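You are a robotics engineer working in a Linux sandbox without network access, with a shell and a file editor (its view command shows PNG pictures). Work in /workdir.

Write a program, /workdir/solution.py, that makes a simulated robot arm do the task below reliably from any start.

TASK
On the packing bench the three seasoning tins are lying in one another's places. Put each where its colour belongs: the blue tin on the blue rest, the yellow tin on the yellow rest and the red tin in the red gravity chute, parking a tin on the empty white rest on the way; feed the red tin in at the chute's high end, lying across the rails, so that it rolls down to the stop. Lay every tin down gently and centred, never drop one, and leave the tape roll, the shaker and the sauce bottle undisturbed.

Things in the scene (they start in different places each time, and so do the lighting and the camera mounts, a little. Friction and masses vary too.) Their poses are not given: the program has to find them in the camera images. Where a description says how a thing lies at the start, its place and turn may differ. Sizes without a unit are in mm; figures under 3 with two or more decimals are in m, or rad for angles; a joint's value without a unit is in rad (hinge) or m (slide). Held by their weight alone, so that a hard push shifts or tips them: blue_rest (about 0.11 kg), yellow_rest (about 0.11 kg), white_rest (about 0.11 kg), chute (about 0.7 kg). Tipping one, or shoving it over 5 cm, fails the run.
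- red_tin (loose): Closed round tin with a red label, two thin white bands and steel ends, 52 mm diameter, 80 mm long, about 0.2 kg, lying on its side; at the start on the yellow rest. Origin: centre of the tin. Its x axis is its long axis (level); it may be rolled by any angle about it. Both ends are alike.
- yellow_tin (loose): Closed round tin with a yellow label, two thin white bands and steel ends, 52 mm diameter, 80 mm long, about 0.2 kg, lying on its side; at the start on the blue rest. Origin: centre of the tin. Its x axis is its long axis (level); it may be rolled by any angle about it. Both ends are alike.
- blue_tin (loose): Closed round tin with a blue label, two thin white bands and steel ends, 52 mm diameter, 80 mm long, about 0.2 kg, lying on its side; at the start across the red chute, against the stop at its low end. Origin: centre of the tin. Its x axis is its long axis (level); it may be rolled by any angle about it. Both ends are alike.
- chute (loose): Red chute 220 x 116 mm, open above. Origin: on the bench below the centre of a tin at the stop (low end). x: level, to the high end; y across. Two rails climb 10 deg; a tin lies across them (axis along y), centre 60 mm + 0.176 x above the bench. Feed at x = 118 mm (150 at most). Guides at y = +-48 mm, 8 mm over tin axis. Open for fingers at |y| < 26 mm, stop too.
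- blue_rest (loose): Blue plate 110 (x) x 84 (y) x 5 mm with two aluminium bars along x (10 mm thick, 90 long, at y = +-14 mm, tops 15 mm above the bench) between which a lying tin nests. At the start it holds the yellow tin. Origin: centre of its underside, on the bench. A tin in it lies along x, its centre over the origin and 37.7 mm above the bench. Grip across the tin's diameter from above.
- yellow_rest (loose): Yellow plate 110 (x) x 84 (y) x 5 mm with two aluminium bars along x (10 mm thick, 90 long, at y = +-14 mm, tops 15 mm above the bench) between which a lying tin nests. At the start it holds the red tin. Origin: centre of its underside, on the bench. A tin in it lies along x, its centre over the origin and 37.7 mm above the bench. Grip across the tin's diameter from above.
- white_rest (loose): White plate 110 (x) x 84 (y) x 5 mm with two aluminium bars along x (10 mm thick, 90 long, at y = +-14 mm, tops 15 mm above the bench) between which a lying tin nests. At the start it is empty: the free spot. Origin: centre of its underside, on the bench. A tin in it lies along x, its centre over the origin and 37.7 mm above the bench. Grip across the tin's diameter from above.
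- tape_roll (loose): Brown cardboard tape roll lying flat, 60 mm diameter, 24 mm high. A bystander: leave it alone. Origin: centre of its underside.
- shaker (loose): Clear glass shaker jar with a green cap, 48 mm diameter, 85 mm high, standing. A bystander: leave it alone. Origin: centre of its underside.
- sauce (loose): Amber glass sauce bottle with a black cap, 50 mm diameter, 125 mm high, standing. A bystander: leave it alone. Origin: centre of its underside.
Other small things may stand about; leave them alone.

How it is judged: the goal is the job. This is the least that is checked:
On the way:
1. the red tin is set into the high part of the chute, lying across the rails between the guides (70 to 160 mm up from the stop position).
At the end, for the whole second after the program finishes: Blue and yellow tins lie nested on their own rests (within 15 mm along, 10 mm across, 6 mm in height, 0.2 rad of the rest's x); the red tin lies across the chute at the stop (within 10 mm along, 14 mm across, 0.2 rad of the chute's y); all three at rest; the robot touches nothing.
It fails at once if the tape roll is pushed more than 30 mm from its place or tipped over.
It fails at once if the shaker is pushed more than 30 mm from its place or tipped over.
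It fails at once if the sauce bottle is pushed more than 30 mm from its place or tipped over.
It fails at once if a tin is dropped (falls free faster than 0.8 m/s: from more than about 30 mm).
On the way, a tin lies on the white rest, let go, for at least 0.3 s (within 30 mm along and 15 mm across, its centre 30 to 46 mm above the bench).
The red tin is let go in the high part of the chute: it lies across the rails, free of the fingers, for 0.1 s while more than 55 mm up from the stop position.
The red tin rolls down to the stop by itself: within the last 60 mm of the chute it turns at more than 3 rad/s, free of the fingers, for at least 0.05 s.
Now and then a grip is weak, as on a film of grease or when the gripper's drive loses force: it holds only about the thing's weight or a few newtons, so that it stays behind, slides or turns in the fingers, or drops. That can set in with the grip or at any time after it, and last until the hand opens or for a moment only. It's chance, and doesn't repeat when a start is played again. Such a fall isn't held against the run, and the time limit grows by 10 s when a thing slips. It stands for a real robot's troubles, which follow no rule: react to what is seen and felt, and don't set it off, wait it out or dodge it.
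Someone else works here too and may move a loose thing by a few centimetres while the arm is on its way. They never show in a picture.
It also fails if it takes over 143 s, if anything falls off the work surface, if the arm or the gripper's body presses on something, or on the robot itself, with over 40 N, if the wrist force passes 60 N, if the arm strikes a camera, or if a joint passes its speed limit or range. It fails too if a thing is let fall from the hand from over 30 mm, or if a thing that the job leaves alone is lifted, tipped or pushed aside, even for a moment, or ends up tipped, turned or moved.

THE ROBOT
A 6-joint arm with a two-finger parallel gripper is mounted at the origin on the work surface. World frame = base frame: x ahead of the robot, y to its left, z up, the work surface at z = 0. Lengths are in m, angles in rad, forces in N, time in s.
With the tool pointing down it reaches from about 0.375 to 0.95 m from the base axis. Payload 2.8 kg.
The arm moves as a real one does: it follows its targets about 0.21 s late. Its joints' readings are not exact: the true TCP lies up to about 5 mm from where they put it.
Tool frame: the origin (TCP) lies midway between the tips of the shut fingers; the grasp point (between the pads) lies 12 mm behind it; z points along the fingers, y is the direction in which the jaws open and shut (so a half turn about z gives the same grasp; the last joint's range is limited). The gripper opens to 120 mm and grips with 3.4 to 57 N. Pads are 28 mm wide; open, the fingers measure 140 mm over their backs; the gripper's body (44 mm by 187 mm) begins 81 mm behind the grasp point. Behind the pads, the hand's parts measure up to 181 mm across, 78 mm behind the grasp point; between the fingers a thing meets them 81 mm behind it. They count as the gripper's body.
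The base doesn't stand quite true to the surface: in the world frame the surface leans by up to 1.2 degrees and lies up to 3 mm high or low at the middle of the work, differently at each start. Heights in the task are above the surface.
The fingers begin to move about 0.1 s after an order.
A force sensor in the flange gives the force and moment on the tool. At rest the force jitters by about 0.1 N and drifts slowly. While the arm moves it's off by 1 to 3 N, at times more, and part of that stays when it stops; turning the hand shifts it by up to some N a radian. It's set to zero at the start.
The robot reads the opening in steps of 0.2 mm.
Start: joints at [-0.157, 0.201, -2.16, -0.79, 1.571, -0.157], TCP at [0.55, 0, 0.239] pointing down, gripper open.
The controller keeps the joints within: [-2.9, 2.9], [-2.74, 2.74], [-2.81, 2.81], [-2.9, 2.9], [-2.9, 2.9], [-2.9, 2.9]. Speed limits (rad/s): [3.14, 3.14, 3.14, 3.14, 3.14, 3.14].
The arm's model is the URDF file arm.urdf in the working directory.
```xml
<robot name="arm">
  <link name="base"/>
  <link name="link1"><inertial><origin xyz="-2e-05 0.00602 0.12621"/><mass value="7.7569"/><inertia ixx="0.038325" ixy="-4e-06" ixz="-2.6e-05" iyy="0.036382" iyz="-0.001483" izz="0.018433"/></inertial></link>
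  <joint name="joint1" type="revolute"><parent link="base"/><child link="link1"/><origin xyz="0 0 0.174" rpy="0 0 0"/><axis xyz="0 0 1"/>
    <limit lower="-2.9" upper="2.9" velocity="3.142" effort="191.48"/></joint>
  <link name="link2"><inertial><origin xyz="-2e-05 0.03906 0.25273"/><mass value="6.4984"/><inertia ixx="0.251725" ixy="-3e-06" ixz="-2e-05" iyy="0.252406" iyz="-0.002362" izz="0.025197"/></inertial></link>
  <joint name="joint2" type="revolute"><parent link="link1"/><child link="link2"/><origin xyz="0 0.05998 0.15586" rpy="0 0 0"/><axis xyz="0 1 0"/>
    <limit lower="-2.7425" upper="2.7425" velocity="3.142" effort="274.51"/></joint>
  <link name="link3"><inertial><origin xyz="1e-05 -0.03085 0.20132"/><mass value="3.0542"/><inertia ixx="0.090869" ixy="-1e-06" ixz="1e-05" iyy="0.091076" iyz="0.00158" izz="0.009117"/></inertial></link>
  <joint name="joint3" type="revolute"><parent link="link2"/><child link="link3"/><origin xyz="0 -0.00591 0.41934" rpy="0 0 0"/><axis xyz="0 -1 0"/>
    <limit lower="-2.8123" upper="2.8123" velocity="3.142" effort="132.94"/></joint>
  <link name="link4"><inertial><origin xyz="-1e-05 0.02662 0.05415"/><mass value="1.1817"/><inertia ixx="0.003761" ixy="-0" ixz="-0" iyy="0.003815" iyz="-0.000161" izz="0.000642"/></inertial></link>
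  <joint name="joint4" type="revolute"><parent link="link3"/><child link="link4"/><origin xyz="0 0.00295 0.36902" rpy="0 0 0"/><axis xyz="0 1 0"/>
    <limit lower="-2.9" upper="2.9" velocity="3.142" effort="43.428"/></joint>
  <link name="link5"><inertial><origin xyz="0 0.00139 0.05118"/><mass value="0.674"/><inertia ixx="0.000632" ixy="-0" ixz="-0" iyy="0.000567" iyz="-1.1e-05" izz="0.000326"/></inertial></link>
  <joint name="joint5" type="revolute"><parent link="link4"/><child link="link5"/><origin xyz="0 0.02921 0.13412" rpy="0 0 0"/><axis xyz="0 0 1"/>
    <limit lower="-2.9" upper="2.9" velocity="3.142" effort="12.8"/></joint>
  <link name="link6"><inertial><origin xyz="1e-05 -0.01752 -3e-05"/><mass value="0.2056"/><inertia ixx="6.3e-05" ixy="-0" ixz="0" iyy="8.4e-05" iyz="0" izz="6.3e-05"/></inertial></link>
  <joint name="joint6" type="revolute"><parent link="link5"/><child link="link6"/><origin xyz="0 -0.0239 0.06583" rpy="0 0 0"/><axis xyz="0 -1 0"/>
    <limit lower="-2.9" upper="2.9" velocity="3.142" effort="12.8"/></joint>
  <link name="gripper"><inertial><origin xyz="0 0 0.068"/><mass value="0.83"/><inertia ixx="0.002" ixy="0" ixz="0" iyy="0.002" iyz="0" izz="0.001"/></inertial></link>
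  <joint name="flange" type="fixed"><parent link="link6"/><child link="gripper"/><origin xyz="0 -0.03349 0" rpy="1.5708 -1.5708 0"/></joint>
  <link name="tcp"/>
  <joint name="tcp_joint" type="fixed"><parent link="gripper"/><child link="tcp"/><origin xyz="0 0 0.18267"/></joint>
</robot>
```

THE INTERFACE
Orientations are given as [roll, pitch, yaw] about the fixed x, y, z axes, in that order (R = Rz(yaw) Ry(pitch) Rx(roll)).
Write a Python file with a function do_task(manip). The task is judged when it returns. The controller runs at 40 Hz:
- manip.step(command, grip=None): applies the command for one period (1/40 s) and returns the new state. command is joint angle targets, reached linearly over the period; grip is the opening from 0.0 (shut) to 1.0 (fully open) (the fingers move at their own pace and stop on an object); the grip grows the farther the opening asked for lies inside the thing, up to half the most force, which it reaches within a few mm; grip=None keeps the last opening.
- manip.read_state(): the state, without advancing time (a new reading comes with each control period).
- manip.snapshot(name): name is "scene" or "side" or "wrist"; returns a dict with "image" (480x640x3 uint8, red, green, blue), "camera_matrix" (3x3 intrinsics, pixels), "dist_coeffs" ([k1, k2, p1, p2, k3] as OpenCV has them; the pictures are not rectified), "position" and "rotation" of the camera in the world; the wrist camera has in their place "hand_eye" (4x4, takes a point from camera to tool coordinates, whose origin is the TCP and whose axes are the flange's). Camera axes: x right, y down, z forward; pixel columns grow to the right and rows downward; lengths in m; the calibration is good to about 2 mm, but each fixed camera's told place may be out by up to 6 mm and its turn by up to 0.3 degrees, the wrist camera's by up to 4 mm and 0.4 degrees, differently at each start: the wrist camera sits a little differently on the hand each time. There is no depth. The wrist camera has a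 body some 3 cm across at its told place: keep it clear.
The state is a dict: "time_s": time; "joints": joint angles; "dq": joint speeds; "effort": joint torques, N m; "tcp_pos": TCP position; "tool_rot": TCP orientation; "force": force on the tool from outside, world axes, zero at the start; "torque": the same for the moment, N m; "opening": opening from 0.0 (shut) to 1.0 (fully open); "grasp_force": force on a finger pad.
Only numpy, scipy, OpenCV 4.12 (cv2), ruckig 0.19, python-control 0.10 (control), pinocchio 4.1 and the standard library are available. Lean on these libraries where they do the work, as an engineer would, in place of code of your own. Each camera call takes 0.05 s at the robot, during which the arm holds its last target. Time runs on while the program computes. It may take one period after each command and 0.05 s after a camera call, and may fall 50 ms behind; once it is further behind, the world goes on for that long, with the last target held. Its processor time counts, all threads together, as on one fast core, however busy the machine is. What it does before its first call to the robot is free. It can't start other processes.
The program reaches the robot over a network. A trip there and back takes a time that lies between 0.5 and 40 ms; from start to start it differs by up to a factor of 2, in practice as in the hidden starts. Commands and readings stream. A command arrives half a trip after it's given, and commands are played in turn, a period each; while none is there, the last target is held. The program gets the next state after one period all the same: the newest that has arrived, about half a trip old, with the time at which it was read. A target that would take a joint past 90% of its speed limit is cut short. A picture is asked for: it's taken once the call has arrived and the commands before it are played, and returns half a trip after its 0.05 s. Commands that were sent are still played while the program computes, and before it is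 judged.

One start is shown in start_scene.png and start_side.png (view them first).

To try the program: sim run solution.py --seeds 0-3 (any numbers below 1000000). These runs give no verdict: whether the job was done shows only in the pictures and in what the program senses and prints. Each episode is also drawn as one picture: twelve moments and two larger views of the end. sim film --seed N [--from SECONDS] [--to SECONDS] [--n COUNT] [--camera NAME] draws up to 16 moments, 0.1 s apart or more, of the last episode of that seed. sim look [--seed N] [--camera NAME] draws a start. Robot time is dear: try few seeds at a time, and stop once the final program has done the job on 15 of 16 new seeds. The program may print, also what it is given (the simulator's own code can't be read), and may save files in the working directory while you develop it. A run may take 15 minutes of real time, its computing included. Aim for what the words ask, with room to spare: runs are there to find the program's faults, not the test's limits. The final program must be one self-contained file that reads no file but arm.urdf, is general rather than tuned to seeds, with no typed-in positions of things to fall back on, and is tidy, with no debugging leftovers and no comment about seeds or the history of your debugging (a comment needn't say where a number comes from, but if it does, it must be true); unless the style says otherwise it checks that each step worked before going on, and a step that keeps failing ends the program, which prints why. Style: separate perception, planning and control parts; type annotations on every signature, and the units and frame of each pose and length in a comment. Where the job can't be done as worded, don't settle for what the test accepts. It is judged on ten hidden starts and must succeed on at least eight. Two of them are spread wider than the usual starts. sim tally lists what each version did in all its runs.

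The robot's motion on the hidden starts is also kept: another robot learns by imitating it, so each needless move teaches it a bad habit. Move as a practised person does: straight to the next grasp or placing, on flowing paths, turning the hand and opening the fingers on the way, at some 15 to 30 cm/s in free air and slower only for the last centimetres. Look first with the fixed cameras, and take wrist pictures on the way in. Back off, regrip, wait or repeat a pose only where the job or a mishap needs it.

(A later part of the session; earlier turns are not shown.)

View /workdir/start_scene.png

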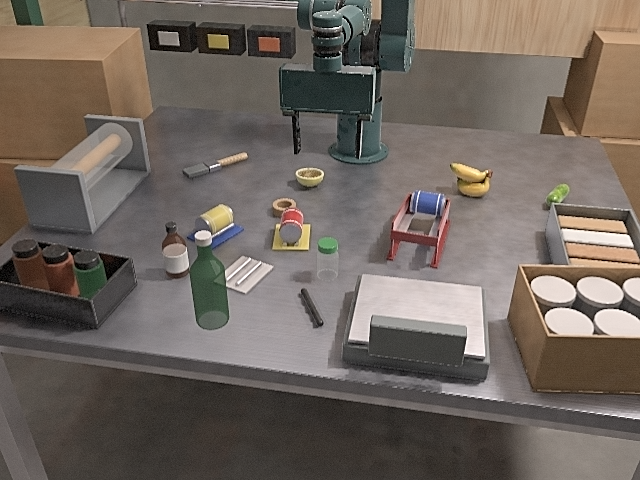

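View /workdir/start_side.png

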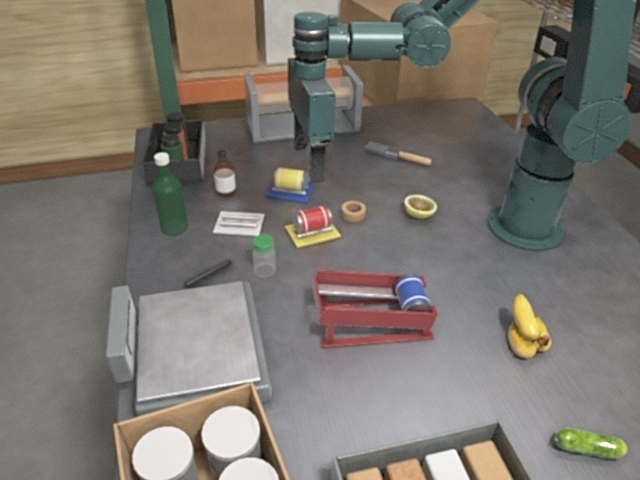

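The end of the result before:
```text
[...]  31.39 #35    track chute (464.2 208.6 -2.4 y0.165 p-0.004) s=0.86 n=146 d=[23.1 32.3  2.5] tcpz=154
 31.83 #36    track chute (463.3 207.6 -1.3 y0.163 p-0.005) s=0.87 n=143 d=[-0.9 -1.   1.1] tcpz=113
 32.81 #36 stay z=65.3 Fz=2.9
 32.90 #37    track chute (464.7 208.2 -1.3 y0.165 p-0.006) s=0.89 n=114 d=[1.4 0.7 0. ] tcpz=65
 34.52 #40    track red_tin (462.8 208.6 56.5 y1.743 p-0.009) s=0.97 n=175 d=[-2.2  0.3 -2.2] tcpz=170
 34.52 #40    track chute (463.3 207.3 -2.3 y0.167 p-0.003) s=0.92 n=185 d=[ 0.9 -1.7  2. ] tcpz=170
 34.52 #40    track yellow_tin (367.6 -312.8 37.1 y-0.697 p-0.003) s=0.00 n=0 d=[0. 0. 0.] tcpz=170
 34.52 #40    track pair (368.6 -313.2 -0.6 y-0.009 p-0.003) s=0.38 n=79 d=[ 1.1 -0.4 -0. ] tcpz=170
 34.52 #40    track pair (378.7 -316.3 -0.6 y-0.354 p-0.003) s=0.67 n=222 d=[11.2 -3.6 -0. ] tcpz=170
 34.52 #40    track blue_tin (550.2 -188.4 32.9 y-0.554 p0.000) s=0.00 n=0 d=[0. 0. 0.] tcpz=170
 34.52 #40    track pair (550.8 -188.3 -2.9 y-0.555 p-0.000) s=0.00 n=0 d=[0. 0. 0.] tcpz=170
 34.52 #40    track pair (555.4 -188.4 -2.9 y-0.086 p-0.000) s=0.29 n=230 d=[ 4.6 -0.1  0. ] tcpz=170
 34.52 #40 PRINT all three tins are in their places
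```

```bash
cd /workdir; python3 - <<'E'
from ed import edit
edit('1_vision.py','reach: float = 0.055','reach: float = 0.065')
edit('3_world.py','''                if holder not in contents:
                    self.see_holder(view, holder)
                elif contents[holder] != tin:''','''                if contents.get(holder, tin) == tin:
                    self.see_holder(view, holder)
                else:''','''        """Whether the tin is seated in its own holder; the wrist camera decides if it sees it."""
        if self.see_tin(wrist, tin):
            return self.holder_of(tin, 1.2) == HOME[tin]
''','''        """Whether any of these pictures shows the tin seated in its own holder."""
        if self.see_tin(wrist, tin) and self.holder_of(tin, 1.2) == HOME[tin]:
            return True
''')
edit('6_job.py','''            self.relocate(tin)
            self.transfer(tin, HOME[tin])
            if self.astray([tin]):
                raise Failure(f"the {tin} tin does not stay in its place")
''','''            self.relocate(tin)
            if self.world.holder_of(tin, 1.2) != HOME[tin]:
                self.transfer(tin, HOME[tin])
                if self.astray([tin]):
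                    raise Failure(f"the {tin} tin does not stay in its place")
''','''        """Brings a tin to a holder, unless a close look shows it nested there already."""''','''        """Brings a tin to a holder, from wherever it is."""''',
'''                    grasp = self.reach_for(tin, stray, failed)
                    if holder != "chute" and world.holder_of(tin, 1.0) == holder:
                        return
                    self.pick(grasp, WARY_SPEED if stray else ENTRY_SPEED)
''','''                    self.pick(tin, stray, failed)
''','''                    stray = world.holder_of(tin, 2.0) is None
                    self.pick(tin, stray, failed)
''','''                    self.pick(tin, failed)
''','''                self.recover(tin)
        raise''','''                self.recover(tin)
                if holder != "chute" and not arm.held_width and world.holder_of(tin, 1.0) == holder:
                    return
        raise''',
'''        self.arm.go_to_height(self.cruise_z())
        self.arm.run_until(lambda: self.arm.z > min(self.clear_z, self.cruise_z() - 0.01))''','''        arm, cruise = self.arm, self.cruise_z()
        arm.go_to_height(cruise, SPEED if arm.z < cruise else SINK_SPEED / 2)
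        arm.run_until(lambda: arm.z > min(self.clear_z, cruise - 0.01))''')
s=open('src/6_job.py').read();a=s.index('    def reach_for');b=s.index('        arm.set_gap(width - SQUEEZE')
s=s[:a]+'''    def pick(self, tin: str, failed: Hold | None) -> None:
        """Goes to a tin and grips it; `failed` is a hold that has just not worked."""
        arm, world = self.arm, self.world
        stray = world.holder_of(tin, 2.0) is None
        world.hold = choose_hold(world.tins[tin], world.obstacles(tin), failed) if stray else BY_SIDES
        world.grip, width = world.hold.grip(world.jaw_centre), world.hold.width
        grasp = self.approach(lambda: world.tins[tin], lambda view: world.see_tin(view, tin), stray)
        self.descend(grasp[2, 3], WARY_SPEED if stray else ENTRY_SPEED)
'''+s[b:]
open('src/6_job.py','w').write(s)
edit('6_job.py','''                failed = world.hold
''','''                failed = None if isinstance(mishap, Slip) else world.hold
''')
edit('0_head.py','''    """A step went wrong and may be tried again."""
''','''    """A step went wrong and may be tried again."""


class Slip(Mishap):
    """The carried tin has left the fingers."""
''')
edit('5_control.py','raise Mishap("the tin slipped','raise Slip("the tin slipped')
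E
sed -i '/np.set_print/,$d' cap.py; sim run cap.py --seeds 200-239 > cap.txt; python3 - <<'E'
import re,os
t=open('cap.txt').read()
for s,g in re.findall(r'seed (\d+):.*?printed:\s+(\d+)',t,re.S): os.replace(f'data/cap_{g}.pkl',f'data/s{s}.pkl')
E
cat > t13.py <<'E'
from dev import *
L=[];ob=S.best_of;sup=[]
def bo(views,body,leads,others):
    sup.append([round(ob(views,body,[l],others).support,2) for l in leads]);return ob(views,body,leads,others)
S.best_of=bo
for i in range(200,240):
    d=pickle.load(open(f'data/s{i}.pkl','rb'));V=[mkview(d[n],d['state']) for n in('side','scene')];sup.clear()
    w=World(V);b=w.bottle
    print(i,*[f'{x[0]:.2f}/{max(x[1:],default=0):.2f}' for x in sup],None if b is None else (b[:2].round(2),round(min(np.linalg.norm(p[:2,3]-b[:2]) for p in w.holders.values()),3)))
    im=draw(V[0],w.around(None),1)
    if b is not None: cv2.circle(im,tuple(V[0].project(b+[0,0,.125]).astype(int)),4,(255,0,255),-1)
    L.append(im[110:420,130:510])
cv2.imwrite('pics/a.png',mosaic(L[:20],5));cv2.imwrite('pics/b.png',mosaic(L[20:],5))
E
python3 t13.py
```

View /workdir/pics/a.png

View /workdir/pics/b.png

```text
200 0.79/0.09 0.85/0.00 0.73/0.00 0.95/0.58 (array([ 0.66, -0.36]), np.float64(0.128))
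201 0.62/0.00 0.80/0.00 0.76/0.00 0.83/0.46 (array([ 0.65, -0.36]), np.float64(0.147))
202 0.79/0.14 0.87/0.00 0.81/0.00 0.85/0.60 (array([ 0.72, -0.32]), np.float64(0.153))
203 0.82/0.00 0.88/0.00 0.77/0.46 0.96/0.61 (array([ 0.69, -0.34]), np.float64(0.226))
204 0.83/0.13 0.89/0.17 0.75/0.00 0.92/0.54 (array([ 0.68, -0.29]), np.float64(0.238))
205 0.85/0.16 0.89/0.00 0.75/0.30 0.94/0.49 (array([ 0.64, -0.39]), np.float64(0.246))
206 0.83/0.08 0.81/0.00 0.73/0.00 0.93/0.73 (array([ 0.67, -0.36]), np.float64(0.244))
207 0.83/0.13 0.83/0.17 0.82/0.00 0.89/0.50 (array([ 0.71, -0.33]), np.float64(0.224))
208 0.82/0.24 0.86/0.00 0.69/0.00 0.82/0.63 (array([ 0.67, -0.31]), np.float64(0.178))
209 0.78/0.00 0.74/0.00 0.87/0.00 0.87/0.59 (array([ 0.7, -0.3]), np.float64(0.157))
210 0.78/0.12 0.76/0.00 0.79/0.00 0.95/0.57 (array([ 0.69, -0.39]), np.float64(0.221))
211 0.74/0.06 0.83/0.00 0.71/0.00 0.90/0.57 (array([ 0.72, -0.34]), np.float64(0.185))
212 0.78/0.00 0.88/0.00 0.78/0.00 0.94/0.60 (array([ 0.68, -0.36]), np.float64(0.156))
213 0.83/0.26 0.91/0.00 0.77/0.00 0.98/0.52 (array([ 0.7 , -0.32]), np.float64(0.146))
214 0.80/0.00 0.81/0.00 0.67/0.33 0.97/0.69 (array([ 0.68, -0.3 ]), np.float64(0.234))
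215 0.80/0.11 0.72/0.00 0.82/0.00 0.94/0.43 (array([ 0.68, -0.17]), np.float64(0.108))
216 0.87/0.16 0.86/0.00 0.85/0.00 0.89/0.57 (array([ 0.69, -0.37]), np.float64(0.141))
217 0.77/0.00 0.75/0.00 0.82/0.00 0.90/0.52 (array([ 0.71, -0.33]), np.float64(0.209))
218 0.83/0.00 0.94/0.20 0.79/0.00 0.86/0.63 (array([ 0.63, -0.32]), np.float64(0.176))
219 0.67/0.11 0.87/0.00 0.78/0.00 0.90/0.63 (array([ 0.68, -0.35]), np.float64(0.126))
220 0.77/0.00 0.78/0.00 0.67/0.00 0.93/0.66 (array([ 0.68, -0.36]), np.float64(0.132))
221 0.80/0.22 0.79/0.00 0.77/0.00 0.90/0.64 (array([ 0.68, -0.36]), np.float64(0.161))
222 0.81/0.00 0.63/0.00 0.82/0.00 0.84/0.58 (array([ 0.69, -0.33]), np.float64(0.115))
223 0.81/0.13 0.79/0.00 0.85/0.19 0.95/0.64 (array([ 0.68, -0.35]), np.float64(0.204))
224 0.84/0.12 0.85/0.00 0.78/0.00 0.92/0.52 (array([ 0.66, -0.35]), np.float64(0.244))
225 0.82/0.00 0.88/0.00 0.63/0.18 0.85/0.57 (array([ 0.69, -0.34]), np.float64(0.165))
226 0.80/0.00 0.90/0.00 0.72/0.00 0.88/0.63 None
227 0.82/0.10 0.87/0.00 0.85/0.00 0.96/0.59 (array([ 0.64, -0.34]), np.float64(0.119))
228 0.70/0.08 0.82/0.00 0.84/0.00 0.97/0.58 (array([ 0.67, -0.37]), np.float64(0.227))
229 0.82/0.00 0.84/0.00 0.79/0.00 0.92/0.63 (array([ 0.69, -0.3 ]), np.float64(0.213))
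230 0.84/0.00 0.81/0.00 0.72/0.00 0.86/0.55 (array([ 0.68, -0.32]), np.float64(0.211))
231 0.86/0.00 0.88/0.00 0.66/0.40 0.90/0.44 (array([ 0.71, -0.32]), np.float64(0.244))
232 0.80/0.08 0.88/0.00 0.76/0.00 0.93/0.55 (array([ 0.68, -0.33]), np.float64(0.138))
233 0.78/0.00 0.86/0.00 0.72/0.00 0.94/0.49 (array([ 0.68, -0.37]), np.float64(0.127))
234 0.80/0.18 0.85/0.00 0.70/0.00 0.94/0.41 (array([ 0.66, -0.32]), np.float64(0.126))
235 0.87/0.00 0.92/0.00 0.81/0.00 0.96/0.64 (array([ 0.66, -0.32]), np.float64(0.216))
236 0.79/0.14 0.76/0.00 0.79/0.22 0.88/0.62 (array([ 0.68, -0.33]), np.float64(0.111))
237 0.87/0.07 0.91/0.00 0.76/0.00 0.89/0.54 (array([ 0.7 , -0.35]), np.float64(0.118))
238 0.82/0.11 0.89/0.00 0.77/0.00 0.98/0.57 (array([ 0.67, -0.35]), np.float64(0.188))
239 0.76/0.00 0.87/0.00 0.73/0.00 0.94/0.69 (array([0.56, 0.05]), np.float64(0.14))
```

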